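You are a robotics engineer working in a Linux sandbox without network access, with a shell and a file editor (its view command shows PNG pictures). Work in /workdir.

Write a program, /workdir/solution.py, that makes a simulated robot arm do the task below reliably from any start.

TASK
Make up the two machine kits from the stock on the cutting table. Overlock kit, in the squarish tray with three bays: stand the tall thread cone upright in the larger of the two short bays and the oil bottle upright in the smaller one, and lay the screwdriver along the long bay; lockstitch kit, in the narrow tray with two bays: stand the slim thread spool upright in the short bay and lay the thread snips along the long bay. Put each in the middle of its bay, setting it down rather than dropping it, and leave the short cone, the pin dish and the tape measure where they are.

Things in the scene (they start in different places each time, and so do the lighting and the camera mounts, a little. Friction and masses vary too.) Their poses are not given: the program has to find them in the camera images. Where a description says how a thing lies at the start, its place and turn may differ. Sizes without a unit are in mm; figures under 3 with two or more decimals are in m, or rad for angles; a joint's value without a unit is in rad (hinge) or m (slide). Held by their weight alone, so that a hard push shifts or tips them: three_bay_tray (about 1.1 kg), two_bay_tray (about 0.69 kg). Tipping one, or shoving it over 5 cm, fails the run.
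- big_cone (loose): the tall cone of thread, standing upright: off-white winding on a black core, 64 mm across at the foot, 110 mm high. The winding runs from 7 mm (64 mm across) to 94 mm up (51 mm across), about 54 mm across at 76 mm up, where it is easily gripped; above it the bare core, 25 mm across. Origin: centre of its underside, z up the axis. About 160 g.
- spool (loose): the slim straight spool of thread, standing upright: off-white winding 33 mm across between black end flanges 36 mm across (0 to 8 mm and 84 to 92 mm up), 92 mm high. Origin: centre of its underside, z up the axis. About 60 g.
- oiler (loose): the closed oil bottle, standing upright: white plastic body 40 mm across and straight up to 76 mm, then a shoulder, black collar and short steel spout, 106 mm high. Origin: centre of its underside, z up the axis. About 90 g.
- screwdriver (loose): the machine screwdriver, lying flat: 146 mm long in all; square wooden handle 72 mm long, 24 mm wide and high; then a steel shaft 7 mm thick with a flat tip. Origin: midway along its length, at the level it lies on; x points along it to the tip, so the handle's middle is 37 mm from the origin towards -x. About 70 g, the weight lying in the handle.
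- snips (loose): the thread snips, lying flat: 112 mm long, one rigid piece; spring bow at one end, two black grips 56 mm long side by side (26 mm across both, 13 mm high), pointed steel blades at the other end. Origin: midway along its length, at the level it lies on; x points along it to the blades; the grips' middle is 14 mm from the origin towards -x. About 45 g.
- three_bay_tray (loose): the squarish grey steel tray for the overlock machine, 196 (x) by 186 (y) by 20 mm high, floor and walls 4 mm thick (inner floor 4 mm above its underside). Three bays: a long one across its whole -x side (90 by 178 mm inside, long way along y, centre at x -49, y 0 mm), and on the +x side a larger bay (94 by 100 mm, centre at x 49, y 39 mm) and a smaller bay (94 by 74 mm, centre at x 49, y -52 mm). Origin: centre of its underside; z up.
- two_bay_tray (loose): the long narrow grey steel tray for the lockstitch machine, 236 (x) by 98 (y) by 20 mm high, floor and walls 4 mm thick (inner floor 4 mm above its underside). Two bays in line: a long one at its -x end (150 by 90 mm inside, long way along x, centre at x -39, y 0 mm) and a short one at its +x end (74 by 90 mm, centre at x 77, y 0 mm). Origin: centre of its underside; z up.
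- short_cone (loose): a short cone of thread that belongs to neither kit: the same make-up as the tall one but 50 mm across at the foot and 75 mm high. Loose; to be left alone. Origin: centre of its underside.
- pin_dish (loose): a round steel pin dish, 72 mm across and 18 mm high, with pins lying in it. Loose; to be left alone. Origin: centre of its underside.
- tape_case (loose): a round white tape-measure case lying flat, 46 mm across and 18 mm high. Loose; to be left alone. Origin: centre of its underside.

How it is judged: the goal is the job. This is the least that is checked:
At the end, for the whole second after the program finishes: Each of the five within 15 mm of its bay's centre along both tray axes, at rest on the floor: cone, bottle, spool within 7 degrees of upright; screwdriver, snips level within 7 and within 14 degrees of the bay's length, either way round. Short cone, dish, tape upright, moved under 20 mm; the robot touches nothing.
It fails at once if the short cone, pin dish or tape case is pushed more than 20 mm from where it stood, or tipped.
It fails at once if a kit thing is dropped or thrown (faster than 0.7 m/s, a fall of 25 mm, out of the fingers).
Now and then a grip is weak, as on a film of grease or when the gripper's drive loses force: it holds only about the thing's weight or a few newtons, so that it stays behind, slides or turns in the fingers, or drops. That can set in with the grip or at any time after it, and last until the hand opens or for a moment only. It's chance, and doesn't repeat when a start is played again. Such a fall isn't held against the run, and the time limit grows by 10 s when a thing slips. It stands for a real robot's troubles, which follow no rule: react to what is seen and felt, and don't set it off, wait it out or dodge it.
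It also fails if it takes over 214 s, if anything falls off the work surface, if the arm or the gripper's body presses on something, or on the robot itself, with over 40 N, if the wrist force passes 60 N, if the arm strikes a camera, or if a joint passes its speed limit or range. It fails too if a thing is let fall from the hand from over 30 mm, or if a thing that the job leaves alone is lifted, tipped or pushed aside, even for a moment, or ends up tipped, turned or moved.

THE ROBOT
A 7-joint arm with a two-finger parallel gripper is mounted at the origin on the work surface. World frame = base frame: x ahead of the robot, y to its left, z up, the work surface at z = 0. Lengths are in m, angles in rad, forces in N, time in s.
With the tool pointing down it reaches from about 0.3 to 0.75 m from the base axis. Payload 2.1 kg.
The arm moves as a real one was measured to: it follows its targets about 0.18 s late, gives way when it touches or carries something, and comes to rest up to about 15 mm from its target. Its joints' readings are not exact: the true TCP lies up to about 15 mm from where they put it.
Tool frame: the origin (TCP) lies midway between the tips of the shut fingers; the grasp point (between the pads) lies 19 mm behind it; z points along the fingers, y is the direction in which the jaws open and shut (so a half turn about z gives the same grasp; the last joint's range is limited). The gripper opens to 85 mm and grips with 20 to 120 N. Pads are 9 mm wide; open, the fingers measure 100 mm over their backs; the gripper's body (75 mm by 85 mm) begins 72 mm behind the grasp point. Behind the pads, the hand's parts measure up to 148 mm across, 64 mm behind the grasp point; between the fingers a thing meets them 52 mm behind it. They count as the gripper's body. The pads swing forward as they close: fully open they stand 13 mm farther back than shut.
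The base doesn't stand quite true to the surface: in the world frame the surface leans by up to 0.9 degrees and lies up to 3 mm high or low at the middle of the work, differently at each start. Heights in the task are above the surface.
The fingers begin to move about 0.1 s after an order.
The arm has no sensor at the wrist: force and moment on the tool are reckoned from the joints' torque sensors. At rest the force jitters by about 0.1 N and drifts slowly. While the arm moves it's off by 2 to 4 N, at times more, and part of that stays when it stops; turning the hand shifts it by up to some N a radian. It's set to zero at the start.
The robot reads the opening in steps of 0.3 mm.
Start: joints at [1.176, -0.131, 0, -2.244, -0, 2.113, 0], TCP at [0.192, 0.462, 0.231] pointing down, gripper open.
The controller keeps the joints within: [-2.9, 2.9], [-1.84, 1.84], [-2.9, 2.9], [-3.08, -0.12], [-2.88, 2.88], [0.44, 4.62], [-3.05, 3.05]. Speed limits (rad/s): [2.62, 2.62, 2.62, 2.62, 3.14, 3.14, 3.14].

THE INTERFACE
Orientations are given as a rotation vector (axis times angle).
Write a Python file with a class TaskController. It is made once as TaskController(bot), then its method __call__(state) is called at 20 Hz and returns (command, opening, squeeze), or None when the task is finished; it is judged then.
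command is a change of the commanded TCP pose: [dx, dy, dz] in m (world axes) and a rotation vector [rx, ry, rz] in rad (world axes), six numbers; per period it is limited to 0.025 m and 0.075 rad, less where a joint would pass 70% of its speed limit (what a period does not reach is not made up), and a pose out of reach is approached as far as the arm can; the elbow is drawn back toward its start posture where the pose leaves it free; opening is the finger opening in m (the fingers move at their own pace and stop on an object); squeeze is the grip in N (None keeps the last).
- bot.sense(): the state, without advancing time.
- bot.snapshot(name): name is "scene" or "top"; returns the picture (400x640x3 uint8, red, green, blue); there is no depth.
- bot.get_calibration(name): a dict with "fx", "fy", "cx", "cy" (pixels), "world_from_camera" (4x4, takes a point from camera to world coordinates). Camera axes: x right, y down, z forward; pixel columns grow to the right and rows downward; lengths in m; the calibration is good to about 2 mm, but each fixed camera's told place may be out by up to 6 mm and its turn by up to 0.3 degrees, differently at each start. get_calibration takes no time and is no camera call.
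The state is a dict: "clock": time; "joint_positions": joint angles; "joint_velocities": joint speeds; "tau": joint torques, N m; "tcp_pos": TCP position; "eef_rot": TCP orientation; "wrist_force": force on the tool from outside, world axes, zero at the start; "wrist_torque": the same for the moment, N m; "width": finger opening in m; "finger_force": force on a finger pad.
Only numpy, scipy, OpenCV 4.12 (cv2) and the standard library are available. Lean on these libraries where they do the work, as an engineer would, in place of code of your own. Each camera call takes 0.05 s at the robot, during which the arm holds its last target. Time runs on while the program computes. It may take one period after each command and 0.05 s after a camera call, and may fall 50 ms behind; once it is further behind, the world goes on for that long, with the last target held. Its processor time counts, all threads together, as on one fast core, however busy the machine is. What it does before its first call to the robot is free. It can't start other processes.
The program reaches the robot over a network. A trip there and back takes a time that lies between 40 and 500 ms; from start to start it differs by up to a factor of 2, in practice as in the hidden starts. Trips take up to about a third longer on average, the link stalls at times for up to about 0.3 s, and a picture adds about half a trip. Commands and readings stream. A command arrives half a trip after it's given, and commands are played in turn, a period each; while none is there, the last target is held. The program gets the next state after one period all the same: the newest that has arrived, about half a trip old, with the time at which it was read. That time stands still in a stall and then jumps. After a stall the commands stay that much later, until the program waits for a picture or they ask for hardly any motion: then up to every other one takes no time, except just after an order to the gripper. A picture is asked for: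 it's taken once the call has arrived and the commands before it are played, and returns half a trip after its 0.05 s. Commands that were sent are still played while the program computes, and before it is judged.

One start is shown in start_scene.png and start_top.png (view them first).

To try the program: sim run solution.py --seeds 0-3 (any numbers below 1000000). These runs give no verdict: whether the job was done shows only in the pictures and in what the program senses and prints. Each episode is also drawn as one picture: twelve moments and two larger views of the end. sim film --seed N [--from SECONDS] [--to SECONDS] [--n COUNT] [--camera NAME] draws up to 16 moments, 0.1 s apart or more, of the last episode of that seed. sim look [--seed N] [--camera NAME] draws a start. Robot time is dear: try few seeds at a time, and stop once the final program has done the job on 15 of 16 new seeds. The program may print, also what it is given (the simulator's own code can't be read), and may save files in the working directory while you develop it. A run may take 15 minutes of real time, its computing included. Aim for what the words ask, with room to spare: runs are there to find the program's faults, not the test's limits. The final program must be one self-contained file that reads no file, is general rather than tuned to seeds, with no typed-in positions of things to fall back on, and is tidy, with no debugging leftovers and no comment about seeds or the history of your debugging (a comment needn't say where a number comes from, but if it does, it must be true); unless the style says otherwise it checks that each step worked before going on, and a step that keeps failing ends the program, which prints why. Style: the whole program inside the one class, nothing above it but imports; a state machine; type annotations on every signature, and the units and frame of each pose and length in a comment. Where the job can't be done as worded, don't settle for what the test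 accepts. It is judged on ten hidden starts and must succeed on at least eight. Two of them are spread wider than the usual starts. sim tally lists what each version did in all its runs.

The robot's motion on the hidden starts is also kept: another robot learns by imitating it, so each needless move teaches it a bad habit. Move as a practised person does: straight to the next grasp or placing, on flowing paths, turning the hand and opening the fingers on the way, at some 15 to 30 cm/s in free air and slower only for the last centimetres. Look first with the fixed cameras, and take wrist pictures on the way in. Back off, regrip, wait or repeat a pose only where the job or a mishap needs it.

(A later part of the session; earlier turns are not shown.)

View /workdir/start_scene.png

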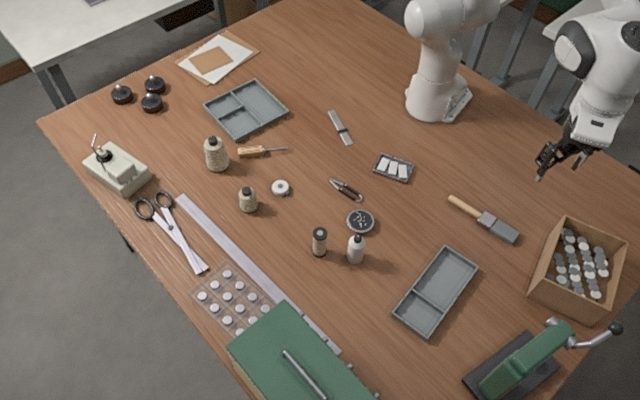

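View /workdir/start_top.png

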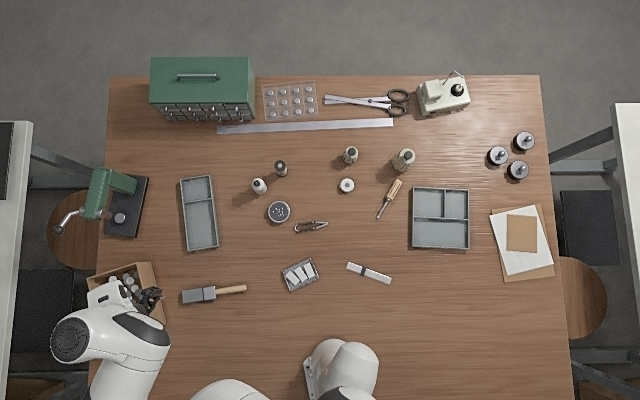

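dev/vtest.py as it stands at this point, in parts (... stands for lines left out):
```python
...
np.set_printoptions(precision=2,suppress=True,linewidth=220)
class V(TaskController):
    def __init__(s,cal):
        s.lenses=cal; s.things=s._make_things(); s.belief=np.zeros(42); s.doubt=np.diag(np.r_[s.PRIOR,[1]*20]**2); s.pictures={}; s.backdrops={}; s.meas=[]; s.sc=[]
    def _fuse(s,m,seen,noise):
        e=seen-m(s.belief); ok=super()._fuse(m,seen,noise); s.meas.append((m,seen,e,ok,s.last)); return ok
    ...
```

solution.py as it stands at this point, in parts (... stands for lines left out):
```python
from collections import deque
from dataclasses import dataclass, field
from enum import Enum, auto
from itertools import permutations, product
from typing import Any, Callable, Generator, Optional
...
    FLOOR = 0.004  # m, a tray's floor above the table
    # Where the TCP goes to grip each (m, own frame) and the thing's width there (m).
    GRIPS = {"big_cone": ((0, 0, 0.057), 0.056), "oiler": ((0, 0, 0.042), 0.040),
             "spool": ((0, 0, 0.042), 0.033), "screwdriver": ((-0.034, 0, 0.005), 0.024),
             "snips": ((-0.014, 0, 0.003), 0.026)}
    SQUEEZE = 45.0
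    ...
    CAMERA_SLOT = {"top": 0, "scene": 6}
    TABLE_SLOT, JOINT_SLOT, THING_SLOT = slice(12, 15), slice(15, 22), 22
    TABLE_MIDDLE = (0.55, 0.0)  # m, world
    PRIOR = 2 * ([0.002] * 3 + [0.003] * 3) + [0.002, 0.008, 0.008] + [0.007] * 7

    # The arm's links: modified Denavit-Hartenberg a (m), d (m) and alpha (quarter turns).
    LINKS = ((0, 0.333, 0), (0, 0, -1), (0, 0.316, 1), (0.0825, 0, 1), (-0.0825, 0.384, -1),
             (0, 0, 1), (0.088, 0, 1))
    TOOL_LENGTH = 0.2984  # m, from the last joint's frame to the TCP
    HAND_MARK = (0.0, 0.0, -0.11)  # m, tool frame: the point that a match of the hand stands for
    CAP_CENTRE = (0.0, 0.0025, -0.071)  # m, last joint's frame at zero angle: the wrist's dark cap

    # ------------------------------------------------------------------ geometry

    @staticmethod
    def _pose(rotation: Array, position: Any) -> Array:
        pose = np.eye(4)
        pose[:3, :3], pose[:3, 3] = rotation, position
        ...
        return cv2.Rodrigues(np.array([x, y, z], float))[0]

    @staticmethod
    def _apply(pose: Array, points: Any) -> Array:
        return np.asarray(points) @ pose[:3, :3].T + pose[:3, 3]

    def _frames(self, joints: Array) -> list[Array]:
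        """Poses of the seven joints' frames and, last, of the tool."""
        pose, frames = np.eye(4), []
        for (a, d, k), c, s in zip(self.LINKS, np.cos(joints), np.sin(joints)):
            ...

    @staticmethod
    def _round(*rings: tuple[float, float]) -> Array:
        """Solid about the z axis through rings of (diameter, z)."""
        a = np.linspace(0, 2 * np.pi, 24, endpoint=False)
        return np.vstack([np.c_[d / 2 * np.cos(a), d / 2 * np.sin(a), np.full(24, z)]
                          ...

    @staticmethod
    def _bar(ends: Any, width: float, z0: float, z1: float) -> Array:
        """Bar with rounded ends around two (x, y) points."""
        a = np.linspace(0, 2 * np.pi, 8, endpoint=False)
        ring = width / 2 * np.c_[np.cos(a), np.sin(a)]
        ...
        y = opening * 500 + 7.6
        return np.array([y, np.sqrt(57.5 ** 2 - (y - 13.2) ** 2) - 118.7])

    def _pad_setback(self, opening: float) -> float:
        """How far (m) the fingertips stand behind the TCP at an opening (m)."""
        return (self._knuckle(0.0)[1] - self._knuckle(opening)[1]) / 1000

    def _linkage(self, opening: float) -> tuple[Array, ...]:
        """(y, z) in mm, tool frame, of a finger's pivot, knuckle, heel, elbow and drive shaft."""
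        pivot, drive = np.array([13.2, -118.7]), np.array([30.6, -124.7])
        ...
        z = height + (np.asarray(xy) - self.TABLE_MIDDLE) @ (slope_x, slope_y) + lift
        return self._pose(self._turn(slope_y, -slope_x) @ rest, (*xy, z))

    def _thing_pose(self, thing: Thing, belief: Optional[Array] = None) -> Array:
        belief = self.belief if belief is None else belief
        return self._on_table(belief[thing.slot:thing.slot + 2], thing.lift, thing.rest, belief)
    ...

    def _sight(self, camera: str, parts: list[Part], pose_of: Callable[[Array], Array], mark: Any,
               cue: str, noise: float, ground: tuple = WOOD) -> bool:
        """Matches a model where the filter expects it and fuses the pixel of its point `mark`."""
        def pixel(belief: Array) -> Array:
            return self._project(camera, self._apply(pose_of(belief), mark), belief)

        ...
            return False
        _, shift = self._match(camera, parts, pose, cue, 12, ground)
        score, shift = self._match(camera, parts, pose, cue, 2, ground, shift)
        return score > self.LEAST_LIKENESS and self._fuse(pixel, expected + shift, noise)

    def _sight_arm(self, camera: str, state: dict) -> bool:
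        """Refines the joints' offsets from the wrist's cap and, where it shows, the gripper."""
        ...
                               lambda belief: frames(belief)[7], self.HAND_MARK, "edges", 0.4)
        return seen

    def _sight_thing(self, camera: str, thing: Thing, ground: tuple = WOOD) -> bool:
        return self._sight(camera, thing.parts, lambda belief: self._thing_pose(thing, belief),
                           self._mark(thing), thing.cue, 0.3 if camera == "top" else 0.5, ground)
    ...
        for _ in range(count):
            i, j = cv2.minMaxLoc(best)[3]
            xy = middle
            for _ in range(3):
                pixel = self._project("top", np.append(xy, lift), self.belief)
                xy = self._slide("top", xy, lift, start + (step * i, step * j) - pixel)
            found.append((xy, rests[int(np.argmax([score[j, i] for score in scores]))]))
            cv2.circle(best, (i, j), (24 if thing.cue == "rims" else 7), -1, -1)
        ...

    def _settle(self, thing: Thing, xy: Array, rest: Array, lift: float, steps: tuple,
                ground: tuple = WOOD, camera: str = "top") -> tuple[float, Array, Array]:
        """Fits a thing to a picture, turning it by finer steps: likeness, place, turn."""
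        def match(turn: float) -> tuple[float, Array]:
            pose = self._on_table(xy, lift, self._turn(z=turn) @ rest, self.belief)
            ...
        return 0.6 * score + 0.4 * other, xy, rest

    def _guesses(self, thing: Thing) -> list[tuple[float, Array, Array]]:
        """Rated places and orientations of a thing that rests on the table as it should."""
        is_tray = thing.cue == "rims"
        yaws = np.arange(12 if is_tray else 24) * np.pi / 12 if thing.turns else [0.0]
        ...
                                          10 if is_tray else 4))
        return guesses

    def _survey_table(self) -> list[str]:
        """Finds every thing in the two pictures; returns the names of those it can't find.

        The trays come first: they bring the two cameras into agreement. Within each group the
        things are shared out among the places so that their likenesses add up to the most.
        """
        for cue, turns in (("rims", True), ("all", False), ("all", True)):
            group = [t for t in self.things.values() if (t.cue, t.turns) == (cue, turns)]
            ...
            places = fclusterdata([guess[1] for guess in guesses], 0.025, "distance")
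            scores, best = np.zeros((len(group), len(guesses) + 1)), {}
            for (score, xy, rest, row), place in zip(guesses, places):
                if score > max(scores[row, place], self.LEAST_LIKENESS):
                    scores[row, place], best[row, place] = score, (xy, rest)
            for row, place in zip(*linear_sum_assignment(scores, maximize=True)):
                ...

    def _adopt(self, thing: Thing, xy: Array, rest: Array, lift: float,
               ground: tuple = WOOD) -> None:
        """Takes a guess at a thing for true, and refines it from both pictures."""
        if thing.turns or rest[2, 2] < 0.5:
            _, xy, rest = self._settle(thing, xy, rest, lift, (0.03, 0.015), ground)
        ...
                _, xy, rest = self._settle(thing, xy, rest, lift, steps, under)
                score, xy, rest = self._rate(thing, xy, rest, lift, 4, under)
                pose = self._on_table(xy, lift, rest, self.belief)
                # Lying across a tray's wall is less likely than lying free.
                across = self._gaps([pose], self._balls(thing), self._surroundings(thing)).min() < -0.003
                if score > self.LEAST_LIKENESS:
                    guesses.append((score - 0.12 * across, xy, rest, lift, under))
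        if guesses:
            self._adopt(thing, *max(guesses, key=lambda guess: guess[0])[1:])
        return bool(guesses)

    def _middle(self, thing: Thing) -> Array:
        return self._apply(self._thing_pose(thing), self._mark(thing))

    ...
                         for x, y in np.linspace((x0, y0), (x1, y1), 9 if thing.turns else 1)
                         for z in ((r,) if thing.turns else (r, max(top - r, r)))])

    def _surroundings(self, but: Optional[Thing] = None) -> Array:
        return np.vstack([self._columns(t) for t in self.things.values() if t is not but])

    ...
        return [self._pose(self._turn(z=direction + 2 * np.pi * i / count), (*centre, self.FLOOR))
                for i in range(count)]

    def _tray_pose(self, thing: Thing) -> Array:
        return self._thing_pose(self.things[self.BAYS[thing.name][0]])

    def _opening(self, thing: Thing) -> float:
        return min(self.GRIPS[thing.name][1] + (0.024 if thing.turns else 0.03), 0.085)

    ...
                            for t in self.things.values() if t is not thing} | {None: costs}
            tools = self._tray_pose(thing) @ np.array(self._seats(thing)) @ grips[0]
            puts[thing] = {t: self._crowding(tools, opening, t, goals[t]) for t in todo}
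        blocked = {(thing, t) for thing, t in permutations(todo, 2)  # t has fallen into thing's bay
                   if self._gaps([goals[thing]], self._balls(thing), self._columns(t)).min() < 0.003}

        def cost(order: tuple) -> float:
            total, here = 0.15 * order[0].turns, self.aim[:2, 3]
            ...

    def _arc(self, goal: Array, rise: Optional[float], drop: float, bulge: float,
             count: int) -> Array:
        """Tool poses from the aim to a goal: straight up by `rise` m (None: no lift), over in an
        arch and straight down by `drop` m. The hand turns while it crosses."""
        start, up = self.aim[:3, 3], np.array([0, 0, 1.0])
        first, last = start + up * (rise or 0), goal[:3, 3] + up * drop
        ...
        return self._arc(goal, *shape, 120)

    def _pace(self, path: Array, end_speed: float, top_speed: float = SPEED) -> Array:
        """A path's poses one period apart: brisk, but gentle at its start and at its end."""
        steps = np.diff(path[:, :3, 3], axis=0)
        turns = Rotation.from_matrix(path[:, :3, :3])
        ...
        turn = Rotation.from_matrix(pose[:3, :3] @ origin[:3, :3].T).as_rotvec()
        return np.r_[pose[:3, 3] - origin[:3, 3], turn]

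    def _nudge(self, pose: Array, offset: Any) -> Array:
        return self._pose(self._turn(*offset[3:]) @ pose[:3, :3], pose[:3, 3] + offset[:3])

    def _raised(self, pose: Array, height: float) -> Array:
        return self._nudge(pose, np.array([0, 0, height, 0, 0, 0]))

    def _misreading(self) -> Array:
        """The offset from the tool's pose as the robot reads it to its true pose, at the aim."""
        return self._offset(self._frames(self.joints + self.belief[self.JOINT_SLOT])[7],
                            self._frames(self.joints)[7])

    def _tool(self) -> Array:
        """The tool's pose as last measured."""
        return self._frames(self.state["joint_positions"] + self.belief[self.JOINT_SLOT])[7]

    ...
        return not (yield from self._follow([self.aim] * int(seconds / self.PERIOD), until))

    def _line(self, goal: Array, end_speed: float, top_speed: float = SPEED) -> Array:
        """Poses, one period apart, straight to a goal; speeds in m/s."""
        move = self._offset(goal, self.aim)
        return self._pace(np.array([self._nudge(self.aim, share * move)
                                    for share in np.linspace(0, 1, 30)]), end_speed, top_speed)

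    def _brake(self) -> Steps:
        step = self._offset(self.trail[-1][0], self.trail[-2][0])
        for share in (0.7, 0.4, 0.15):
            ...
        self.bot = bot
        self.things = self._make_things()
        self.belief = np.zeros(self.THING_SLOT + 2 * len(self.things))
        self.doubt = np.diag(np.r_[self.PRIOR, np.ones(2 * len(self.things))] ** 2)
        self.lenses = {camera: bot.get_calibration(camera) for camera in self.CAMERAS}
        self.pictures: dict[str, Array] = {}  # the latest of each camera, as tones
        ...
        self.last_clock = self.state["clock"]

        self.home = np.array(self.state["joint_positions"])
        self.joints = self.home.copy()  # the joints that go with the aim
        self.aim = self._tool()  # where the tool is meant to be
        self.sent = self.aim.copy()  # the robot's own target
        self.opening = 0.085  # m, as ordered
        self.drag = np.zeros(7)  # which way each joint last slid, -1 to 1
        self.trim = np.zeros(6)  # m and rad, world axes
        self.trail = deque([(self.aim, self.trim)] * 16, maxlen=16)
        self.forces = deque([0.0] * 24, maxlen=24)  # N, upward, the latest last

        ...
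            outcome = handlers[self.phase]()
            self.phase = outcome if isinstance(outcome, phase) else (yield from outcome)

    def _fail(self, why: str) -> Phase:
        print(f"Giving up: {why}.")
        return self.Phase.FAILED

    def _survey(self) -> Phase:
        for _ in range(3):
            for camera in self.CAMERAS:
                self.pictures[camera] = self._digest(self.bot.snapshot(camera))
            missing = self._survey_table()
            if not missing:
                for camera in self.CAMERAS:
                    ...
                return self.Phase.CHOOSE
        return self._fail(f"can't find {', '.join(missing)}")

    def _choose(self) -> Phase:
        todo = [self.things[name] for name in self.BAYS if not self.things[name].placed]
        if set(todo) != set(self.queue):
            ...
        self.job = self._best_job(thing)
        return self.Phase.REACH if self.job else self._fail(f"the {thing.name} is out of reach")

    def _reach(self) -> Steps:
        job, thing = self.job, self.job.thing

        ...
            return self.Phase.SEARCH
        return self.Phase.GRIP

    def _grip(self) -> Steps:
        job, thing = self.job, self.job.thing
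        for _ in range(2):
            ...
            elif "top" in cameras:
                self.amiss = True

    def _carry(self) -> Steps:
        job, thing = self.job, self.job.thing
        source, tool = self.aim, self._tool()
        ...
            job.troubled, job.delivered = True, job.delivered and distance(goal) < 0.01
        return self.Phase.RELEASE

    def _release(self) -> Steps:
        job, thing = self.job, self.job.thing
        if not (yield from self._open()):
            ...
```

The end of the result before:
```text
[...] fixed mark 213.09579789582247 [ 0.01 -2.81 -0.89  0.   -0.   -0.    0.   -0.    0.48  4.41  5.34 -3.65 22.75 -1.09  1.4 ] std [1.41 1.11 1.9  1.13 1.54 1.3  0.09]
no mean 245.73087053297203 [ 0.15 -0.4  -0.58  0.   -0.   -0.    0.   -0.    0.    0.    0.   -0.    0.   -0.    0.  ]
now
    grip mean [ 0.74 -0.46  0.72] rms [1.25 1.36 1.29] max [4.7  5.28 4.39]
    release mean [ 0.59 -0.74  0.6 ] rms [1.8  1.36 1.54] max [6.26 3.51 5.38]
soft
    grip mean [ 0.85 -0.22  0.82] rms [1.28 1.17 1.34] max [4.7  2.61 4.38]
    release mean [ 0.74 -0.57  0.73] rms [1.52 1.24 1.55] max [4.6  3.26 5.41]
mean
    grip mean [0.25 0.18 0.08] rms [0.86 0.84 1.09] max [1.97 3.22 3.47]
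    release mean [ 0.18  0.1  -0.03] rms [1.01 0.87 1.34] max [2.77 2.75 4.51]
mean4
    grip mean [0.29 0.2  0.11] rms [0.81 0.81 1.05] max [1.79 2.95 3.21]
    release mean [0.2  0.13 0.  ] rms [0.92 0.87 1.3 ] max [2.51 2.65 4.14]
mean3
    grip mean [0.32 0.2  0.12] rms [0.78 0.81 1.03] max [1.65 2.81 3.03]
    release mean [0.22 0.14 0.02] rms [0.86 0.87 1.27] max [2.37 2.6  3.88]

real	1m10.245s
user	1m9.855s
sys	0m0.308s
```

```bash
cd /workdir && export OPENBLAS_NUM_THREADS=1 && sed -i 's/max_nfev=12/max_nfev=45/' dev/t28.py && sed -i '/^r0=fit/d;/^r1=fit/d' dev/t30.py && sed -i "s/(('now',(0\*g,.007,0)).*)): print/(('mean5',(g,.005,1)),): print/" dev/t30.py && time python3 dev/t30.py; grep -n "JOINT_SLOT\|self.belief = np" solution.py; sed -n 1,60p dev/offline.py
```

```text
fixed mark 213.09184798007897 [ 0.01 -2.81 -0.89  0.   -0.   -0.    0.   -0.    0.48  4.41  5.34 -3.64 22.73 -1.09  1.41] std [1.41 1.11 1.91 1.13 1.55 1.3  0.09]
mean5
    grip mean [0.28 0.19 0.1 ] rms [0.83 0.82 1.07] max [1.88 3.06 3.33]
    release mean [ 0.19  0.12 -0.01] rms [0.96 0.87 1.32] max [2.62 2.69 4.31]
115:    TABLE_SLOT, JOINT_SLOT, THING_SLOT = slice(12, 15), slice(15, 22), 22
459:            return self._frames(state["joint_positions"] + belief[self.JOINT_SLOT])
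915:        return self._offset(self._frames(self.joints + self.belief[self.JOINT_SLOT])[7],
920:        return self._frames(self.state["joint_positions"] + self.belief[self.JOINT_SLOT])[7]
1063:        self.belief = np.zeros(self.THING_SLOT + 2 * len(self.things))
"""Runs the controller against the fitted arm model with the saved start pictures (no vision after the survey)."""
import sys,pickle,time; sys.path.insert(0,'dev'); sys.path.insert(0,'.')
import numpy as np, armsim as A
from solution import TaskController
from scipy.spatial.transform import Rotation as R
np.set_printoptions(precision=1,suppress=True,linewidth=200)
X=np.load('data/plant.npy')
class Bot:
    def __init__(s,d,trip=.2):
        s.d=d;s.q=d['state']['joint_positions'].copy();s.qd=s.q.copy();s.v=np.zeros(7);s.t=0;s.trip=trip
        F,_,_,s.p,_=A.kinem(s.q);s.R=F[6,:3,:3];s.cmds=[];s.hist=[];s.w=.085;s.wo=.085;s.c=None;s.rec()
    def rec(s):
        F,_,_,p,_=A.kinem(s.q);c=s.c;fz=0;w=s.w;ff=0
        if c is not None and c.job is not None:
            if s.wo<.001 and s.w<=c.GRIPS[c.job.thing.name][1]: s.w=w=c.GRIPS[c.job.thing.name][1];ff=45
            if c.phase.name=='CARRY':
                g=c._tray_pose(c.job.thing)@c.job.seat@c.job.grip; T=c._frames(s.q+c.belief[c.JOINT_SLOT])[7]
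                if np.hypot(*(g-T)[:2,3])<.02: fz=max(0,g[2,3]-T[2,3])*1000
        s.hist.append(dict(clock=s.t,joint_positions=s.q.copy(),joint_velocities=s.v.copy(),tcp_pos=p,wrist_force=np.array([0,0,fz]),width=w,finger_force=ff))
    def adv(s,T):
        for k in range(int(round(T/.025))):
            s.t+=.025
            while s.cmds and s.cmds[0][0]+X[26]+.025<=s.t+1e-6:
                _,c=s.cmds.pop(0);s.p=s.p+c[0][:3];s.R=R.from_rotvec(c[0][3:]).as_matrix()@s.R;s.qd=A.ik_step(s.qd,s.p,s.R,.031);s.wo=c[1]
            M,J,Jf=A.mats(s.q);s.q,s.v=A.plant(s.q,s.v,s.qd,X,M,Jf,.025);s.w+=np.clip(s.wo-s.w,-.0035,.0035);s.rec()
    def sense(s): return s.hist[max(len(s.hist)-1-int(round(s.trip/2/.025)),0)]
    def get_calibration(s,n): return s.d[n+'_cal']
    def snapshot(s,n): s.adv(.05+1.5*s.trip); return s.d[n]
class C(TaskController):
    def _sight_arm(s,c,st): return True
    def _confirm(s,t,c,expected): return True
def run(seed,verbose=False):
    b=Bot(pickle.load(open(f'data/s_{seed:03d}.pkl','rb')));c=C(b);b.c=c;ph=None;out=[];worst=(1,);mx=0;sp=0
    while True:
        t=time.process_time();cmd=c(b.sense());t=time.process_time()-t
        if cmd is None: break
        if ph is not None: mx=max(mx,t)
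        T=c._frames(b.q+c.belief[c.JOINT_SLOT])[7]
        if c.phase!=ph:
            ph=c.phase
            if ph.name=='GRIP':
                e=c._offset(T,c._thing_pose(c.job.thing)@c.job.grip); out.append(f"{c.job.thing.name[:3]} {b.t:.1f}s {e[:3]*1000} {np.degrees(np.linalg.norm(e[3:])):.1f}")
        if c.job:
            g=c._gaps([T],c._hand_balls(b.w),c._surroundings(but=c.job.thing)).min()
            if g<worst[0]: worst=(round(float(g),4),c.job.thing.name,ph.name)
        sp=max(sp,np.abs(b.v).max())
        if verbose: print(f"{b.t:.2f}",ph.name,c.aim[:3,3]*1000,c.trim[:3]*1000,cmd[0][:3]*1000,round(t,3),np.array2string(b.q,precision=2))
        b.cmds.append((b.t+b.trip/2,cmd));b.adv(.05)
    print(seed,c.phase.name,f"{b.t:.1f}s cpu {mx:.2f} qd {sp:.2f}",worst,' | '.join(out),flush=True)
if __name__=="__main__":
    from multiprocessing import Pool
    if len(sys.argv)>1: run(int(sys.argv[1]),True)
    else: 
        with Pool(4) as P: P.map(run,range(24))

real	0m25.957s
user	0m25.773s
sys	0m0.140s
```

```bash
cd /workdir && export OPENBLAS_NUM_THREADS=1 && cat > dev/p7.py <<'E'
s=open('solution.py').read()
def rep(a,b):
    global s
    assert s.count(a)==1,(s.count(a),a); s=s.replace(a,b)
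rep('''    PRIOR = 2 * ([0.002] * 3 + [0.003] * 3) + [0.002, 0.008, 0.008] + [0.007] * 7
''','''    PRIOR = 2 * ([0.002] * 3 + [0.003] * 3) + [0.002, 0.008, 0.008] + [0.005] * 7  # their spread
    # The joints' mean offsets (rad), fitted to recorded pictures of the arm.
    JOINT_BIAS = (0.0005, 0.0044, 0.0053, -0.0036, 0.0227, -0.0011, 0.0)
''')
rep("CAP_CENTRE = (0.0, 0.0025, -0.071)","CAP_CENTRE = (0.0, -0.0003, -0.072)")
rep('''        self.doubt = np.diag(np.r_[self.PRIOR''','''        self.belief[self.JOINT_SLOT] = self.JOINT_BIAS
        self.doubt = np.diag(np.r_[self.PRIOR''')
rep("self.sent = self.aim.copy()  # the robot's own target","self.sent = self._frames(self.home)[7]  # the robot's own target")
rep('''        return score > self.LEAST_LIKENESS and self._fuse(pixel, expected + shift, noise)
''','''        noise *= np.interp(score, (self.LEAST_LIKENESS, 0.48), (6, 1))  # a poor match is often off
        return score > self.LEAST_LIKENESS and self._fuse(pixel, expected + shift, noise)
''')
rep('"spool": ((0, 0, 0.042), 0.033)','"spool": ((0, 0, 0.055), 0.036)')
open('solution.py','w').write(s)
E
python3 dev/p7.py; sed -i 's/s.belief=np.zeros(42);/s.belief=np.zeros(42); s.belief[15:22]=s.JOINT_BIAS;/' dev/vtest.py; python3 dev/offline.py | cut -c1-250
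```

```text
6 DONE 41.2s cpu 0.04 qd 0.96 (0.0086, 'snips', 'INSPECT') oil 5.7s [-0.2 -2.3  3.1] 0.6 | spo 12.5s [-0.2 -0.4  2.7] 0.3 | big 19.8s [-0.4  0.1  2.7] 0.3 | scr 27.9s [-0.3  0.4  0.3] 0.2 | sni 35.2s [-0.9  0.3  1.7] 0.1
2 DONE 41.4s cpu 0.04 qd 0.99 (0.0048, 'spool', 'REACH') oil 5.7s [-0.1 -2.2  3. ] 0.5 | scr 12.6s [-0.5  0.9  0.5] 0.3 | sni 20.1s [-0.8  0.3  0.4] 0.7 | spo 27.2s [-0.5 -0.1  2.6] 0.3 | big 33.9s [-0.2 -1.3  2.6] 0.2
4 DONE 42.0s cpu 0.04 qd 0.69 (0.0094, 'screwdriver', 'REACH') big 5.4s [ 0.1 -0.1  2.5] 0.2 | spo 12.3s [0.1 0.5 2.8] 0.5 | oil 19.9s [-0.5 -1.8  2.7] 0.3 | sni 27.7s [-0.3 -1.1  0.5] 0.1 | scr 35.2s [-0.3 -1.3  0.3] 0.3
0 DONE 44.0s cpu 0.04 qd 0.86 (0.0049, 'big_cone', 'REACH') oil 5.7s [-0.3 -1.7  3. ] 0.4 | scr 13.0s [-0.9  1.1  0.4] 0.1 | sni 20.3s [-0.3 -1.   1.8] 0.1 | big 28.1s [-0.4  0.6  2.5] 0.2 | spo 37.1s [-0.3  0.4  2.8] 0.4
7 DONE 40.1s cpu 0.04 qd 0.81 (0.0045, 'oiler', 'REACH') spo 5.0s [-0.3 -1.   2.7] 0.3 | sni 11.8s [-0.5 -1.1  0.6] 0.3 | oil 18.9s [0.2 0.9 2.7] 0.4 | big 27.2s [ 0.6 -0.5  2.9] 0.3 | scr 34.2s [-0.6 -0.2  0.5] 0.9
3 DONE 40.7s cpu 0.04 qd 1.71 (0.005, 'screwdriver', 'REACH') oil 6.0s [-0.7 -1.5  3.1] 0.5 | big 13.3s [ 0.3 -0.3  2.8] 0.2 | sni 20.2s [-0.1 -0.7  0.6] 0.1 | spo 26.8s [-0.6  0.4  2.3] 0.3 | scr 33.3s [ 0.  -0.6  0.3] 0.0
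5 DONE 40.3s cpu 0.04 qd 1.41 (0.0036, 'big_cone', 'REACH') sni 4.9s [-0.7 -1.6  0.1] 0.3 | big 11.1s [ 0.1 -0.1  2.5] 0.2 | spo 18.5s [-0.1 -1.5  0.1] 0.2 | oil 26.3s [0.1 2.2 2.8] 0.4 | scr 34.4s [-0.6  0.2  0.1] 0.1
1 DONE 39.7s cpu 0.04 qd 1.31 (0.0055, 'spool', 'REACH') sni 4.6s [-1.  -0.8  1.7] 0.2 | spo 11.5s [-1.   1.5 -0.1] 0.3 | oil 19.0s [-0.3  1.2  2.8] 0.3 | big 26.5s [ 0.2 -1.3  2.8] 0.3 | scr 33.1s [ 0.1 -0.4  0.5] 0.2
8 DONE 42.5s cpu 0.04 qd 1.66 (0.0061, 'big_cone', 'REACH') spo 5.7s [-0.4 -0.9  2.3] 0.3 | sni 14.0s [-0.5  1.4  0.3] 0.3 | big 20.7s [ 0.3 -0.5  2.7] 0.2 | oil 28.8s [-0.2  0.7  2.8] 0.3 | scr 35.6s [ 0.1 -0.8  0. ] 0.3
14 DONE 43.2s cpu 0.04 qd 1.44 (0.0077, 'screwdriver', 'REACH') sni 5.5s [-1.3 -0.1  1.8] 0.3 | scr 12.6s [-1.   0.8 -0. ] 0.3 | big 20.4s [-0.6 -2.3  2.6] 0.2 | spo 27.3s [-0.4 -0.5  2.8] 0.4 | oil 35.3s [0.  0.1 2.8] 0.4
10 DONE 43.8s cpu 0.04 qd 1.59 (0.0053, 'oiler', 'REACH') big 5.7s [-0.  -0.3  2.5] 0.2 | spo 13.3s [ 0.6 -0.7  2.8] 0.3 | sni 21.7s [-0.5  1.1  0.4] 0.1 | oil 29.2s [0.3 0.3 2.6] 0.4 | scr 37.4s [-0.8  0.5  0.5] 0.4
12 DONE 41.7s cpu 0.05 qd 0.92 (0.0087, 'screwdriver', 'REACH') spo 5.8s [-0.2 -0.4  2.2] 0.2 | oil 13.2s [-0.4  1.2  2.8] 0.3 | big 21.0s [ 0.7 -0.6  2.9] 0.2 | sni 27.9s [-0.1 -0.6  0.6] 0.1 | scr 34.8s [-0.9 -0.7 -0.1] 0.3
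9 DONE 39.9s cpu 0.04 qd 1.36 (0.0034, 'oiler', 'REACH') spo 5.6s [-0.6 -1.3  2.7] 0.4 | sni 12.1s [-0.4 -0.6  0.4] 0.5 | oil 18.8s [0.  1.6 2.5] 0.5 | big 26.9s [-0.4 -1.3  2.8] 0.3 | scr 33.8s [-0.5 -1.1  0.3] 0.8
15 DONE 40.4s cpu 0.04 qd 1.70 (0.0059, 'spool', 'REACH') big 5.9s [-0.2 -0.8  2.5] 0.3 | oil 13.3s [-0.4  1.7  2.8] 0.3 | scr 19.9s [-0.5  1.   0.5] 0.3 | sni 27.7s [-0.2  0.6  1.7] 0.2 | spo 34.3s [-0.7  0.1  2.4] 0.2
11 DONE 42.3s cpu 0.05 qd 1.45 (0.0058, 'oiler', 'REACH') spo 6.0s [-0.2 -0.4  2.2] 0.2 | big 13.2s [ 0.4 -0.2  2.6] 0.3 | sni 21.2s [-0.2  0.1  2.8] 0.7 | oil 28.6s [ 0.2 -0.3  2.7] 0.2 | scr 36.2s [-0.4 -0.8  0.5] 0.2
13 DONE 41.6s cpu 0.04 qd 1.42 (0.0054, 'oiler', 'REACH') spo 5.5s [-0.3 -1.   0.2] 0.3 | sni 12.5s [ 0.9 -1.7  0.2] 0.2 | oil 19.5s [0.4 0.  2.5] 0.3 | big 28.5s [ 0.4 -0.3  2.8] 0.2 | scr 35.3s [-0.2  1.2  1.8] 0.2
16 DONE 42.6s cpu 0.04 qd 1.64 (0.0093, 'screwdriver', 'REACH') oil 6.2s [ 0.1 -0.2  2.6] 0.2 | spo 14.0s [-0.1 -0.3  2.8] 0.3 | big 21.5s [-0.   0.9  2.6] 0.2 | sni 29.5s [-0.6 -0.6  0.5] 0.1 | scr 36.2s [-0.3  0.1  0.1] 0.3
18 DONE 40.9s cpu 0.04 qd 1.33 (0.0071, 'screwdriver', 'REACH') spo 5.7s [-0.4 -1.5  2.5] 0.4 | sni 12.5s [ 0.7 -1.5  1.7] 0.7 | scr 19.9s [-0.3 -0.8 -0.1] 0.3 | big 27.2s [0.5 0.7 2.7] 0.2 | oil 34.0s [-0.2 -2.2  2.9] 0.4
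20 DONE 43.8s cpu 0.04 qd 1.71 (0.0074, 'snips', 'REACH') big 5.9s [-0.6 -2.2  2.9] 0.5 | spo 12.7s [-1. -4. -0.] 0.3 | oil 21.0s [-0.2  1.1  2.8] 0.3 | scr 29.7s [-0.3  1.4  1.9] 0.1 | sni 37.2s [-0.7 -0.6  1.7] 0.1
22 DONE 39.6s cpu 0.04 qd 1.39 (0.0061, 'spool', 'REACH') sni 5.2s [-1.1 -0.8  1.6] 0.3 | spo 11.7s [-0.5  0.2  2.2] 0.4 | big 18.2s [-0.7  0.9  2.7] 0.2 | oil 26.0s [ 0.2 -2.3 -1.1] 0.2 | scr 33.6s [-0.6 -0.2  0.4] 0.7
19 DONE 41.8s cpu 0.04 qd 1.04 (0.0066, 'snips', 'REACH') big 6.2s [-0.  -0.3  2.5] 0.2 | oil 13.1s [-0.3 -1.4  2.8] 0.3 | scr 20.6s [-0.9 -1.   0.3] 0.2 | spo 28.3s [-2.1 -1.6  2.3] 0.3 | sni 35.8s [ 0.8 -0.6  1.7] 0.5
17 DONE 42.0s cpu 0.04 qd 1.68 (0.0088, 'screwdriver', 'REACH') oil 5.5s [-0.2 -1.3  3. ] 0.4 | sni 12.3s [-0.1 -0.   1.8] 0.1 | scr 19.1s [-0.8  0.6  1.6] 0.7 | spo 27.0s [-0.2  1.1  2.6] 0.3 | big 34.0s [0.3 0.2 2.5] 0.2
23 DONE 42.0s cpu 0.05 qd 1.39 (0.0056, 'spool', 'REACH') big 5.9s [-0.3 -1.3  2.7] 0.4 | sni 14.5s [-0.3 -0.7  1.7] 0.3 | spo 21.6s [0.1 0.1 3. ] 0.4 | oil 27.7s [-0.8 -1.4  2.7] 0.3 | scr 35.7s [-0.5 -0.   0.5] 0.3
21 DONE 45.0s cpu 0.04 qd 1.60 (0.0088, 'screwdriver', 'REACH') big 6.0s [-0.4 -1.3  2.7] 0.4 | oil 14.3s [-0.5  1.3  2.8] 0.3 | spo 21.4s [-0.4  1.7  2.8] 0.3 | scr 29.3s [-1.2 -0.8  0.3] 0.3 | sni 38.0s [ 0.4 -0.9  1.9] 1.1
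```

```bash
cd /workdir && awk 'length>100{print FILENAME":"NR": "length": "$0}' solution.py; python3 - <<'E'
import ast,re
s=open('/workdir/solution.py').read(); t=ast.parse(s)
for n in ast.walk(t):
    if isinstance(n,ast.FunctionDef):
        if n.returns is None or any(a.annotation is None and a.arg!='self' for a in n.args.args+([n.args.vararg] if n.args.vararg else [])): print('unannotated',n.name)
        if len(re.findall(r'\b'+n.name+r'\b',s))<2: print('unused',n.name)
        if not ast.get_docstring(n): print('nodoc',n.name,end='; ')
for w in set(re.findall(r'\b[A-Z][A-Z_]{2,}\b',s)):
    if len(re.findall(r'\b'+w+r'\b',s))<2: print('\nonce',w)
E
python3 -m pyflakes solution.py 2>&1 | head
```

```text
solution.py:346: 101:         """Per pixel, against the wood: brightness (-1 to 1), lack of red and yellowness (0 to 1)."""
solution.py:367: 101:         return np.dstack(edges if cue == "edges" else edges + [smooth * np.float32([0.5, 0.6, 0.8])])
solution.py:385: 101:         """A window of a camera's tones; for the small things, less the backdrop once it is known."""
solution.py:606: 102:         return bool(np.linalg.norm(arm - np.outer(np.maximum(arm @ ray, 0), ray), axis=1).min() > 0.1)
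solution.py:627: 103:             score, xy, rest = self._settle(thing, start, thing.rest, thing.lift, steps, ground, camera)
solution.py:657: 105:                 across = self._gaps([pose], self._balls(thing), self._surroundings(thing)).min() < -0.003
solution.py:723: 101:         """Ways to hold a thing: the tool's pose in the thing's frame, and its cost (m of travel)."""
solution.py:768: 101:                    if self._gaps([goals[thing]], self._balls(thing), self._columns(t)).min() < 0.003}
solution.py:804: 102:         """The grip and the seat with room for the hand and little turning, within the arm's reach."""
solution.py:838: 104:             if reached[i] is not None and self._joints_at(reached[i], picks[i], puts[i, j]) is not None:
solution.py:866: 104:         table = min(self._on_table(p[:2, 3], 0, np.eye(3), self.belief)[2, 3] for p in (self.aim, goal))
solution.py:935: 101:         i = int(np.argmin(np.linalg.norm(errors, axis=1) + 2e-4 * np.abs(np.arange(len(steps)) - 7)))
solution.py:1003: 102:         """How far (m) the hand must rise to clear what is between the fingers; None if nothing is."""
solution.py:1048: 103:             return self._lost() or (firmly and abs(sinking) < 0.01 and height > self.aim[2, 3] + 0.002)
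solution.py:1099: 101:         handlers = {phase.SURVEY: self._survey, phase.CHOOSE: self._choose, phase.REACH: self._reach,
solution.py:1257: 102:             if self._confirm(thing, cameras or ["scene"], thing is not job.thing or not job.troubled):
nodoc _pose; nodoc _apply; nodoc _box; unused _pad_setback
nodoc _thing_pose; nodoc _sight_thing; nodoc _middle; nodoc _surroundings; nodoc _tray_pose; nodoc _opening; nodoc _nudge; nodoc _raised; nodoc _brake; nodoc _bumped; nodoc _slipping; nodoc _lost; unused __init__
nodoc __init__; unused __call__
nodoc __call__; nodoc _run; nodoc _fail; nodoc _survey; nodoc _choose; nodoc _reach; nodoc _grip; nodoc _carry; nodoc _release; nodoc _all_placed; nodoc tray; nodoc upright; nodoc cone; nodoc link; nodoc pixel; nodoc frames; nodoc rough; nodoc match; nodoc cost; nodoc crowding; nodoc turning; nodoc resting; nodoc grasp; nodoc around_it; nodoc distance; 
once INTER_NEAREST

once BORDER_REPLICATE
```

```bash
cd /workdir && export OPENBLAS_NUM_THREADS=1 && cat > dev/p8.py <<'E'
s=open('solution.py').read()
def rep(a,b):
    global s
    assert s.count(a)==1,(s.count(a),a); s=s.replace(a,b)
def between(a,b,new):
    global s
    i=s.index(a); j=s.index(b,i); s=s[:i]+new+s[j:]
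def doc(sig,text):
    """adds a docstring after the def line that starts with sig"""
    global s
    assert s.count(sig)==1,(s.count(sig),sig)
    i=s.index(sig); j=s.index(":\n",i)+2; ind=i-s.rindex("\n",0,i)-1+4
    s=s[:j]+" "*ind+'"""'+text+'"""\n'+s[j:]
between('    def _pad_setback(','    def _linkage(','')
rep('"""Per pixel, against the wood: brightness (-1 to 1), lack of red and yellowness (0 to 1)."""','"""Per pixel, against the wood: brightness (-1 to 1), lack of red, yellowness (0 to 1)."""')
rep('''        return np.dstack(edges if cue == "edges" else edges + [smooth * np.float32([0.5, 0.6, 0.8])])
''','''        colours = [] if cue == "edges" else [smooth * np.float32([0.5, 0.6, 0.8])]
        return np.dstack(edges + colours)
''')
rep('''"""A window of a camera's tones; for the small things, less the backdrop once it is known."""''','''"""A window (px) of a camera's tones; for the small things, less the backdrop if known."""''')
rep('''        return bool(np.linalg.norm(arm - np.outer(np.maximum(arm @ ray, 0), ray), axis=1).min() > 0.1)
''','''        aside = arm - np.outer(np.maximum(arm @ ray, 0), ray)
        return bool(np.linalg.norm(aside, axis=1).min() > 0.1)
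''')
rep('''self._settle(thing, start, thing.rest, thing.lift, steps, ground, camera)
''','''self._settle(thing, start, thing.rest, thing.lift, steps, ground,
                                           camera)
''')
rep('''                # Lying across a tray's wall is less likely than lying free.
                across = self._gaps([pose], self._balls(thing), self._surroundings(thing)).min() < -0.003
                if score > self.LEAST_LIKENESS:
                    guesses.append((score - 0.12 * across, xy, rest, lift, under))
''','''                gap = self._gaps([pose], self._balls(thing), self._surroundings(but=thing)).min()
                if score > self.LEAST_LIKENESS:  # lying across a wall is less likely than free
                    guesses.append((score - 0.12 * (gap < -0.003), xy, rest, lift, under))
''')
rep('''"""Ways to hold a thing: the tool's pose in the thing's frame, and its cost (m of travel)."""''','''"""Ways to hold a thing: the tool's pose in the thing's frame, its cost (m of travel)."""''')
rep('''        blocked = {(thing, t) for thing, t in permutations(todo, 2)  # t has fallen into thing's bay
                   if self._gaps([goals[thing]], self._balls(thing), self._columns(t)).min() < 0.003}
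''','''        blocked = {(a, b) for a, b in permutations(todo, 2)  # b has fallen into a's bay
                   if self._gaps([goals[a]], self._balls(a), self._columns(b)).min() < 0.003}
''')
rep('''"""The grip and the seat with room for the hand and little turning, within the arm's reach."""''','''"""The grip and seat with room for the hand and little turning, within the arm's reach."""''')
rep('''            if reached[i] is not None and self._joints_at(reached[i], picks[i], puts[i, j]) is not None:
''','''            if reached[i] is None:
                continue
            if self._joints_at(reached[i], picks[i], puts[i, j]) is not None:
''')
rep('''        table = min(self._on_table(p[:2, 3], 0, np.eye(3), self.belief)[2, 3] for p in (self.aim, goal))
''','''        table = min(self._on_table(end[:2, 3], 0, np.eye(3), self.belief)[2, 3]
                    for end in (self.aim, goal))
''')
rep('''        i = int(np.argmin(np.linalg.norm(errors, axis=1) + 2e-4 * np.abs(np.arange(len(steps)) - 7)))
''','''        untimely = 2e-4 * np.abs(np.arange(len(steps)) - 7)  # breaks ties in favour of the usual lag
        i = int(np.argmin(np.linalg.norm(errors, axis=1) + untimely))
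'''.replace("breaks ties in favour of the usual lag","breaks ties by the usual lag"))
rep('''"""How far (m) the hand must rise to clear what is between the fingers; None if nothing is."""''','''"""How far (m) the hand must rise to clear what is at the fingers; None if nothing is."""''')
rep('''            return self._lost() or (firmly and abs(sinking) < 0.01 and height > self.aim[2, 3] + 0.002)
''','''            stopped = abs(sinking) < 0.01 and height > self.aim[2, 3] + 0.002
            return self._lost() or (firmly and stopped)
''')
rep('''        handlers = {phase.SURVEY: self._survey, phase.CHOOSE: self._choose, phase.REACH: self._reach,
                    phase.GRIP: self._grip, phase.CARRY: self._carry, phase.RELEASE: self._release,
                    phase.INSPECT''','''        handlers = {phase.SURVEY: self._survey, phase.CHOOSE: self._choose,
                    phase.REACH: self._reach, phase.GRIP: self._grip,
                    phase.CARRY: self._carry, phase.RELEASE: self._release,
                    phase.INSPECT''')
rep('''            if self._confirm(thing, cameras or ["scene"], thing is not job.thing or not job.troubled):
''','''            expected = thing is not job.thing or not job.troubled
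            if self._confirm(thing, cameras or ["scene"], expected):
''')
# the survey settles for less on its last try
rep("def _survey_table(self) -> list[str]:","def _survey_table(self, least: float = LEAST_LIKENESS) -> list[str]:")
rep("max(scores[row, place], self.LEAST_LIKENESS)","max(scores[row, place], least)")
rep('''        things are shared out among the places so that their likenesses add up to the most.
''','''        things are shared out among the places so that their likenesses, each at least `least`, add
        up to the most.
''')
rep("        for _ in range(3):\n            for camera in self.CAMERAS:\n                self.pictures","        for least in (self.LEAST_LIKENESS, self.LEAST_LIKENESS, self.FAINT_LIKENESS):\n            for camera in self.CAMERAS:\n                self.pictures")
rep("missing = self._survey_table()","missing = self._survey_table(least)")
doc("def _pose(","Pose from a rotation matrix and a position (m).")
doc("def _apply(","Points (m) taken from a pose's own frame to its parent's.")
doc("def _box(","Corners (m) of a box given by its bounds (mm).")
doc("def _thing_pose(","A thing's pose (world), by the filter's state or by another one.")
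doc("def _sight_thing(","Refines a thing's place, and with it the calibration, from one picture.")
doc("def _middle(","A thing's middle (m, world).")
doc("def _surroundings(","The columns (m, world) of all things but one.")
doc("def _tray_pose(","The pose (world) of the tray that a thing belongs in.")
doc("def _opening(","How far (m) the fingers open to go around a thing.")
doc("def _nudge(","A pose moved by a shift (m) and a rotation vector (rad), world axes.")
doc("def _raised(","A pose moved up (m, world).")
doc("def _brake(","Comes to a stop along the present course.")
doc("def _fail(","Ends the program, saying why.")
doc("def _run(","Runs each phase's handler, which yields its commands and returns the next phase.")
doc("def _survey(","Finds all the things, and the arm, before anything moves.")
doc("def _choose(","Plans the next thing's move.")
doc("def _reach(","Takes the hand to the thing, turning it and setting the opening on the way.")
doc("def _grip(","Closes the fingers, looking meanwhile, and checks their opening and force.")
doc("def _carry(","Takes the thing to its bay; if it slips, to the nearer of its bay and its old place.")
doc("def _release(","Lets go and notes where the thing should now be.")
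rep('''"""Solid about the z axis through rings of (diameter, z)."""''','''"""Corners (m) of a solid about the z axis through rings of (diameter, z) in mm."""''')
rep('''"""Bar with rounded ends around two (x, y) points."""''','''"""Corners (m) of a bar with rounded ends around two (x, y) points, given in mm."""''')
rep('''"""Poses of the seven joints' frames and, last, of the tool."""''','''"""Poses (world) of the seven joints' frames and, last, of the tool."""''')
rep('''"""The tool's pose as last measured."""''','''"""The tool's pose (world) as last measured."""''')
rep("self.aim = self._tool()  # where the tool is meant to be","self.aim = self._tool()  # pose (world) that the tool is meant to have")
rep("self._frames(self.home)[7]  # the robot's own target","self._frames(self.home)[7]  # pose (world, as the robot reads it) of its target")
rep("self.joints = self.home.copy()  # the joints that go with the aim","self.joints = self.home.copy()  # rad, the joints that go with the aim")
rep("self.trail = deque([(self.aim, self.trim)] * 16, maxlen=16)","self.trail = deque([(self.aim, self.trim)] * 16, maxlen=16)  # the latest last")
rep('''"""A path's poses one period apart: brisk, but gentle at its start and at its end."""''','''"""A path's poses (world) one period apart: brisk, but gentle at its ends; speeds in m/s."""''')
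rep('''"""Poses, one period apart, straight to a goal; speeds in m/s."""''','''"""Tool poses (world), one period apart, straight to a goal; speeds in m/s."""''')
rep('''        """Tool poses from the aim to a goal: straight up by `rise` m (None: no lift), over in an
        arch and straight down by `drop` m. The hand turns while it crosses."""''','''        """Tool poses (world) from the aim to a goal: straight up by `rise` m (None: no lift), over
        in an arch drawn up by `bulge` m and straight down by `drop` m, turning on the way over."""''')
rep('''"""Fits a thing to a picture, turning it by finer steps: likeness, place, turn."""''','''"""Fits a thing to a picture by ever finer turns (rad): likeness, place (m, world), turn."""''')
rep('''"""Rated places and orientations of a thing that rests on the table as it should."""''','''"""Rated places (m, world) and orientations of a thing that rests as it should."""''')
rep('''"""Takes a guess at a thing for true, and refines it from both pictures."""''','''"""Takes a guess at a thing's place (m, world) for true; refines it from both pictures."""''')
rep('''"""Matches a model where the filter expects it and fuses the pixel of its point `mark`."""''','''"""Matches a model where the filter expects it and fuses the pixel of its point `mark`
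        (m, own frame), which is good to `noise` px."""''')
rep('''"""The offset from the tool's pose as the robot reads it to its true pose, at the aim."""''','''"""The offset (m and rad, world axes) from the tool's read pose to its true one."""''')
rep("from enum import Enum, auto","from enum import Enum, auto")
open('solution.py','w').write(s)
E
python3 dev/p8.py; awk 'length>100{print FILENAME":"NR": "length": "$0}' solution.py; python3 dev/offline.py 3 | tail -1 | cut -c1-150; sed -n '/the state machine$/,$p' solution.py
```

```text
3 DONE 40.7s cpu 0.04 qd 1.71 (0.005, 'screwdriver', 'REACH') oil 6.0s [-0.7 -1.5  3.1] 0.5 | big 13.3s [ 0.3 -0.3  2.8] 0.2 | sni 20.2s [-0.1 -0.7  0
    # ------------------------------------------------------------------ the state machine

    def __init__(self, bot: Any) -> None:
        cv2.setNumThreads(1)
        self.bot = bot
        self.things = self._make_things()
        self.belief = np.zeros(self.THING_SLOT + 2 * len(self.things))
        self.belief[self.JOINT_SLOT] = self.JOINT_BIAS
        self.doubt = np.diag(np.r_[self.PRIOR, np.ones(2 * len(self.things))] ** 2)
        self.lenses = {camera: bot.get_calibration(camera) for camera in self.CAMERAS}
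        self.pictures: dict[str, Array] = {}  # the latest of each camera, as tones
        self.backdrops: dict[str, Array] = {}  # the first of each camera, without the small things
        self.state = bot.sense()
        self.last_clock = self.state["clock"]

        self.home = np.array(self.state["joint_positions"])
        self.joints = self.home.copy()  # rad, the joints that go with the aim
        self.aim = self._tool()  # pose (world) that the tool is meant to have
        self.sent = self._frames(self.home)[7]  # pose (world, as the robot reads it) of its target
        self.opening = 0.085  # m, as ordered
        self.drag = np.zeros(7)  # which way each joint last slid, -1 to 1
        self.trim = np.zeros(6)  # m and rad, world axes
        self.trail = deque([(self.aim, self.trim)] * 16, maxlen=16)  # the latest last
        self.forces = deque([0.0] * 24, maxlen=24)  # N, upward, the latest last

        self.queue: list[TaskController.Thing] = []
        self.job: Optional[TaskController.Job] = None
        self.unchecked: list[TaskController.Thing] = []  # set down, but not yet seen in place
        self.amiss = False  # whether one of those was not seen where it should have been
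        self.hand_seen = False  # whether the hand has been sighted over the stock
        self.phase = self.Phase.SURVEY
        self.steps = self._run()

    def __call__(self, state: dict) -> Optional[Command]:
        self.state = state
        return next(self.steps, None)

    def _run(self) -> Steps:
        """Runs each phase's handler, which yields its commands and returns the next phase."""
        phase = self.Phase
        handlers = {phase.SURVEY: self._survey, phase.CHOOSE: self._choose,
                    phase.REACH: self._reach, phase.GRIP: self._grip,
                    phase.CARRY: self._carry, phase.RELEASE: self._release,
                    phase.INSPECT: self._inspect, phase.SEARCH: self._search}
        while self.phase in handlers:
            outcome = handlers[self.phase]()
            self.phase = outcome if isinstance(outcome, phase) else (yield from outcome)

    def _fail(self, why: str) -> Phase:
        """Ends the program, saying why."""
        print(f"Giving up: {why}.")
        return self.Phase.FAILED

    def _survey(self) -> Phase:
        """Finds all the things, and the arm, before anything moves."""
        for least in (self.LEAST_LIKENESS, self.LEAST_LIKENESS, self.FAINT_LIKENESS):
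            for camera in self.CAMERAS:
                self.pictures[camera] = self._digest(self.bot.snapshot(camera))
            missing = self._survey_table(least)
            if not missing:
                for camera in self.CAMERAS:
                    self._sight_arm(camera, self.state)
                    self.backdrops[camera] = self._backdrop(camera)
                self.aim = self._tool()
                self.trail.extend([(self.aim, self.trim)] * self.trail.maxlen)
                return self.Phase.CHOOSE
        return self._fail(f"can't find {', '.join(missing)}")

    def _choose(self) -> Phase:
        """Plans the next thing's move."""
        todo = [self.things[name] for name in self.BAYS if not self.things[name].placed]
        if set(todo) != set(self.queue):
            self.queue = self._best_order(todo)
        thing = self.queue.pop(0)
        thing.tries += 1
        if thing.tries > self.MOST_TRIES:
            return self._fail(f"{self.MOST_TRIES} tries did not get the {thing.name} into its bay")
        self.job = self._best_job(thing)
        return self.Phase.REACH if self.job else self._fail(f"the {thing.name} is out of reach")

    def _reach(self) -> Steps:
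        """Takes the hand to the thing, turning it and setting the opening on the way."""
        job, thing = self.job, self.job.thing

        def grasp() -> Array:
            return self._thing_pose(thing) @ job.grip

        def around_it() -> bool:
            error = self._offset(self.aim, self._tool())
            return bool(np.hypot(*error[:2]) < (0.005 if thing.turns else 0.003)
                        and error[2] > -0.008)

        drop = self._columns(thing)[:, 5].max() + 0.012 - grasp()[2, 3]
        hover = 0.0 if self.hand_seen else drop + 0.025
        balls = np.vstack([self._hand_balls(self.opening), self._hand_balls(job.opening)])
        rise = self._way_out()
        poses = self._pace(self._route(self._raised(grasp(), hover), balls, self._surroundings(),
                                       rise, 0.005 if hover else drop), 0.025)
        clear = int(np.argmax(poses[:, 2, 3] > self.aim[2, 3] + rise)) if rise else 0
        arrived = yield from self._follow(poses[:clear], self._bumped)
        if arrived:
            self.opening = job.opening
            arrived = yield from self._follow(poses[clear:], self._bumped)
        if arrived and hover:  # the joint readings can't be trusted until the hand has been seen
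            yield from self._follow([self.aim] * 3)
            self.hand_seen = self._look(*self.CAMERAS)
            poses = self._pace(self._arc(grasp(), None, drop, 0.008, 60), 0.025)
            arrived = yield from self._follow(poses, self._bumped)
        if arrived:
            yield from self._wait(around_it, 1.5)
        yield from self._ease_off()
        if np.linalg.norm((self._tool() - grasp())[:3, 3]) > 0.016:
            print(f"Could not get the fingers around the {thing.name}.")
            job.troubled = True
            return self.Phase.SEARCH
        return self.Phase.GRIP

    def _grip(self) -> Steps:
        """Closes the fingers, looking meanwhile, and checks their opening and force."""
        job, thing = self.job, self.job.thing
        for _ in range(2):
            self.opening = 0.0
            yield self._command(self.aim)
            self._look(*self.CAMERAS)
            firm = yield from self._wait(lambda: self.state["finger_force"] > self.SQUEEZE / 2, 0.7)
            width = self.state["width"]
            if firm and abs(width - job.width) < 0.007:
                job.width = width
                self._check_placed()
                return self.Phase.CARRY
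            print(f"Bad grip on the {thing.name}: {width * 1000:.0f} mm, "
                  f"{self.state['finger_force']:.0f} N.")
            if not (yield from self._open()):
                return self._fail("the fingers do not open")
            if abs(width - job.width) >= 0.007:
                break
        job.troubled = True
        return self.Phase.INSPECT

    def _check_placed(self) -> None:
        """Looks in the latest pictures for the things set down before, where the arm allows."""
        for thing in list(self.unchecked):
            cameras = [c for c in self.CAMERAS if self._in_view(c, self._middle(thing))]
            if self._confirm(thing, cameras, expected=True):
                self.unchecked.remove(thing)
                thing.placed = self._in_bay(thing)
            elif "top" in cameras:
                self.amiss = True

    def _carry(self) -> Steps:
        """Takes the thing to its bay; if it slips, to the nearer of its bay and its old place."""
        job, thing = self.job, self.job.thing
        source, tool = self.aim, self._tool()
        # The thing sits where the tool stood when it closed, but centred between the jaws.
        missed = (np.linalg.inv(self._thing_pose(thing)) @ tool - job.grip)[:3, 3]
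        job.grip[:3, 3] += missed - job.grip[:3, 1] * (missed @ job.grip[:3, 1])
        goal = self._tray_pose(thing) @ job.seat @ job.grip

        def distance(pose: Array) -> float:
            return float(np.linalg.norm((pose - self.aim)[:2, 3]))

        job.delivered = True
        if not (yield from self._take_to(goal, 0.0, lambda: self._slipping() or self._bumped())):
            print(f"The {thing.name} {'slipped' if self._slipping() else 'met something'}.")
            job.troubled = True
            if not self._bumped() and self.aim[2, 3] > goal[2, 3] + 0.02:
                yield from self._brake()
            job.delivered = distance(goal) <= distance(source)
            goal = goal if job.delivered else source
            if distance(goal) > 0.01:
                yield from self._take_to(goal, 0.045, self._lost)
        if not self._lost():
            yield from self._set_down(goal)
            job.troubled |= bool(self._tool()[2, 3] > goal[2, 3] + 0.015)  # it came to rest early
        if self._lost():
            print(f"Lost the {thing.name}.")
            job.troubled, job.delivered = True, job.delivered and distance(goal) < 0.01
        return self.Phase.RELEASE

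    def _release(self) -> Steps:
        """Lets go and notes where the thing should now be."""
        job, thing = self.job, self.job.thing
        if not (yield from self._open()):
            return self._fail("the fingers do not open")
        if job.delivered:
            rest = self.things[self.BAYS[thing.name][0]].rest @ job.seat[:3, :3]
            self._put(thing, (self._tray_pose(thing) @ job.seat)[:2, 3], self.FLOOR, rest, 0.005)
            thing.placed = True
            self.unchecked.append(thing)
        if self.amiss:
            return self.Phase.SEARCH
        return self.Phase.INSPECT if job.troubled or self._all_placed() else self.Phase.CHOOSE

    def _all_placed(self) -> bool:
        return all(self.things[name].placed for name in self.BAYS)

    def _inspect(self) -> Steps:
        """Lifts the hand off the last thing and looks at all five."""
        job = self.job
        rise = self._columns(job.thing)[:, 5].max() + 0.08 - self.aim[2, 3]
        if rise > 0.005:
            yield from self._follow(self._line(self._raised(self.aim, rise), 0.04))
        yield from self._follow([self.aim] * 3)
        self._look(*self.CAMERAS)
        for thing in map(self.things.get, self.BAYS):
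            cameras = [c for c in self.CAMERAS if self._in_view(c, self._middle(thing))]
            expected = thing is not job.thing or not job.troubled
            if self._confirm(thing, cameras or ["scene"], expected):
                thing.placed = self._in_bay(thing)
            elif (thing is job.thing or "top" in cameras or (cameras and not thing.placed)
                  or (thing in self.unchecked and self._all_placed())):
                return self.Phase.SEARCH
        return self.Phase.DONE if self._all_placed() else self.Phase.CHOOSE

    def _search(self) -> Steps:
        """Draws the arm back out of both cameras' way and finds every thing again."""
        side = np.sign(self.aim[1, 3]) or 1.0
        suspect = self.job.thing if self.job.troubled else None
        for bearing in (0.25 * side, -0.5 * side):
            yaw = np.arctan2(self.aim[1, 0], self.aim[0, 0])
            goal = self._pose(self._turn(z=yaw) @ self._turn(x=np.pi),
                              (0.33 * np.cos(bearing), 0.33 * np.sin(bearing), 0.22))
            path = self._route(goal, self._hand_balls(self.opening), self._surroundings(),
                               max(0.12 - self.aim[2, 3], 0.0), 0.0)
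            yield from self._follow(self._pace(path, 0.04))
            yield from self._follow([self.aim] * 3)
            self._look(*self.CAMERAS)
            moved = [t for t in self.things.values()
                     if not self._confirm(t, self.CAMERAS, expected=t is not suspect)]
            missing = [t.name for t in moved if t.name in self.BAYS and not self._refind(t)]
            if not missing:
                for name in self.BAYS:
                    self.things[name].placed = self._in_bay(self.things[name])
                self.queue, self.unchecked, self.amiss = [], [], False
                return self.Phase.DONE if self._all_placed() else self.Phase.CHOOSE
            suspect = None  # it shows nowhere else, so a faint likeness will do next time
        return self._fail(f"can't find the {' or the '.join(missing)} again")
```

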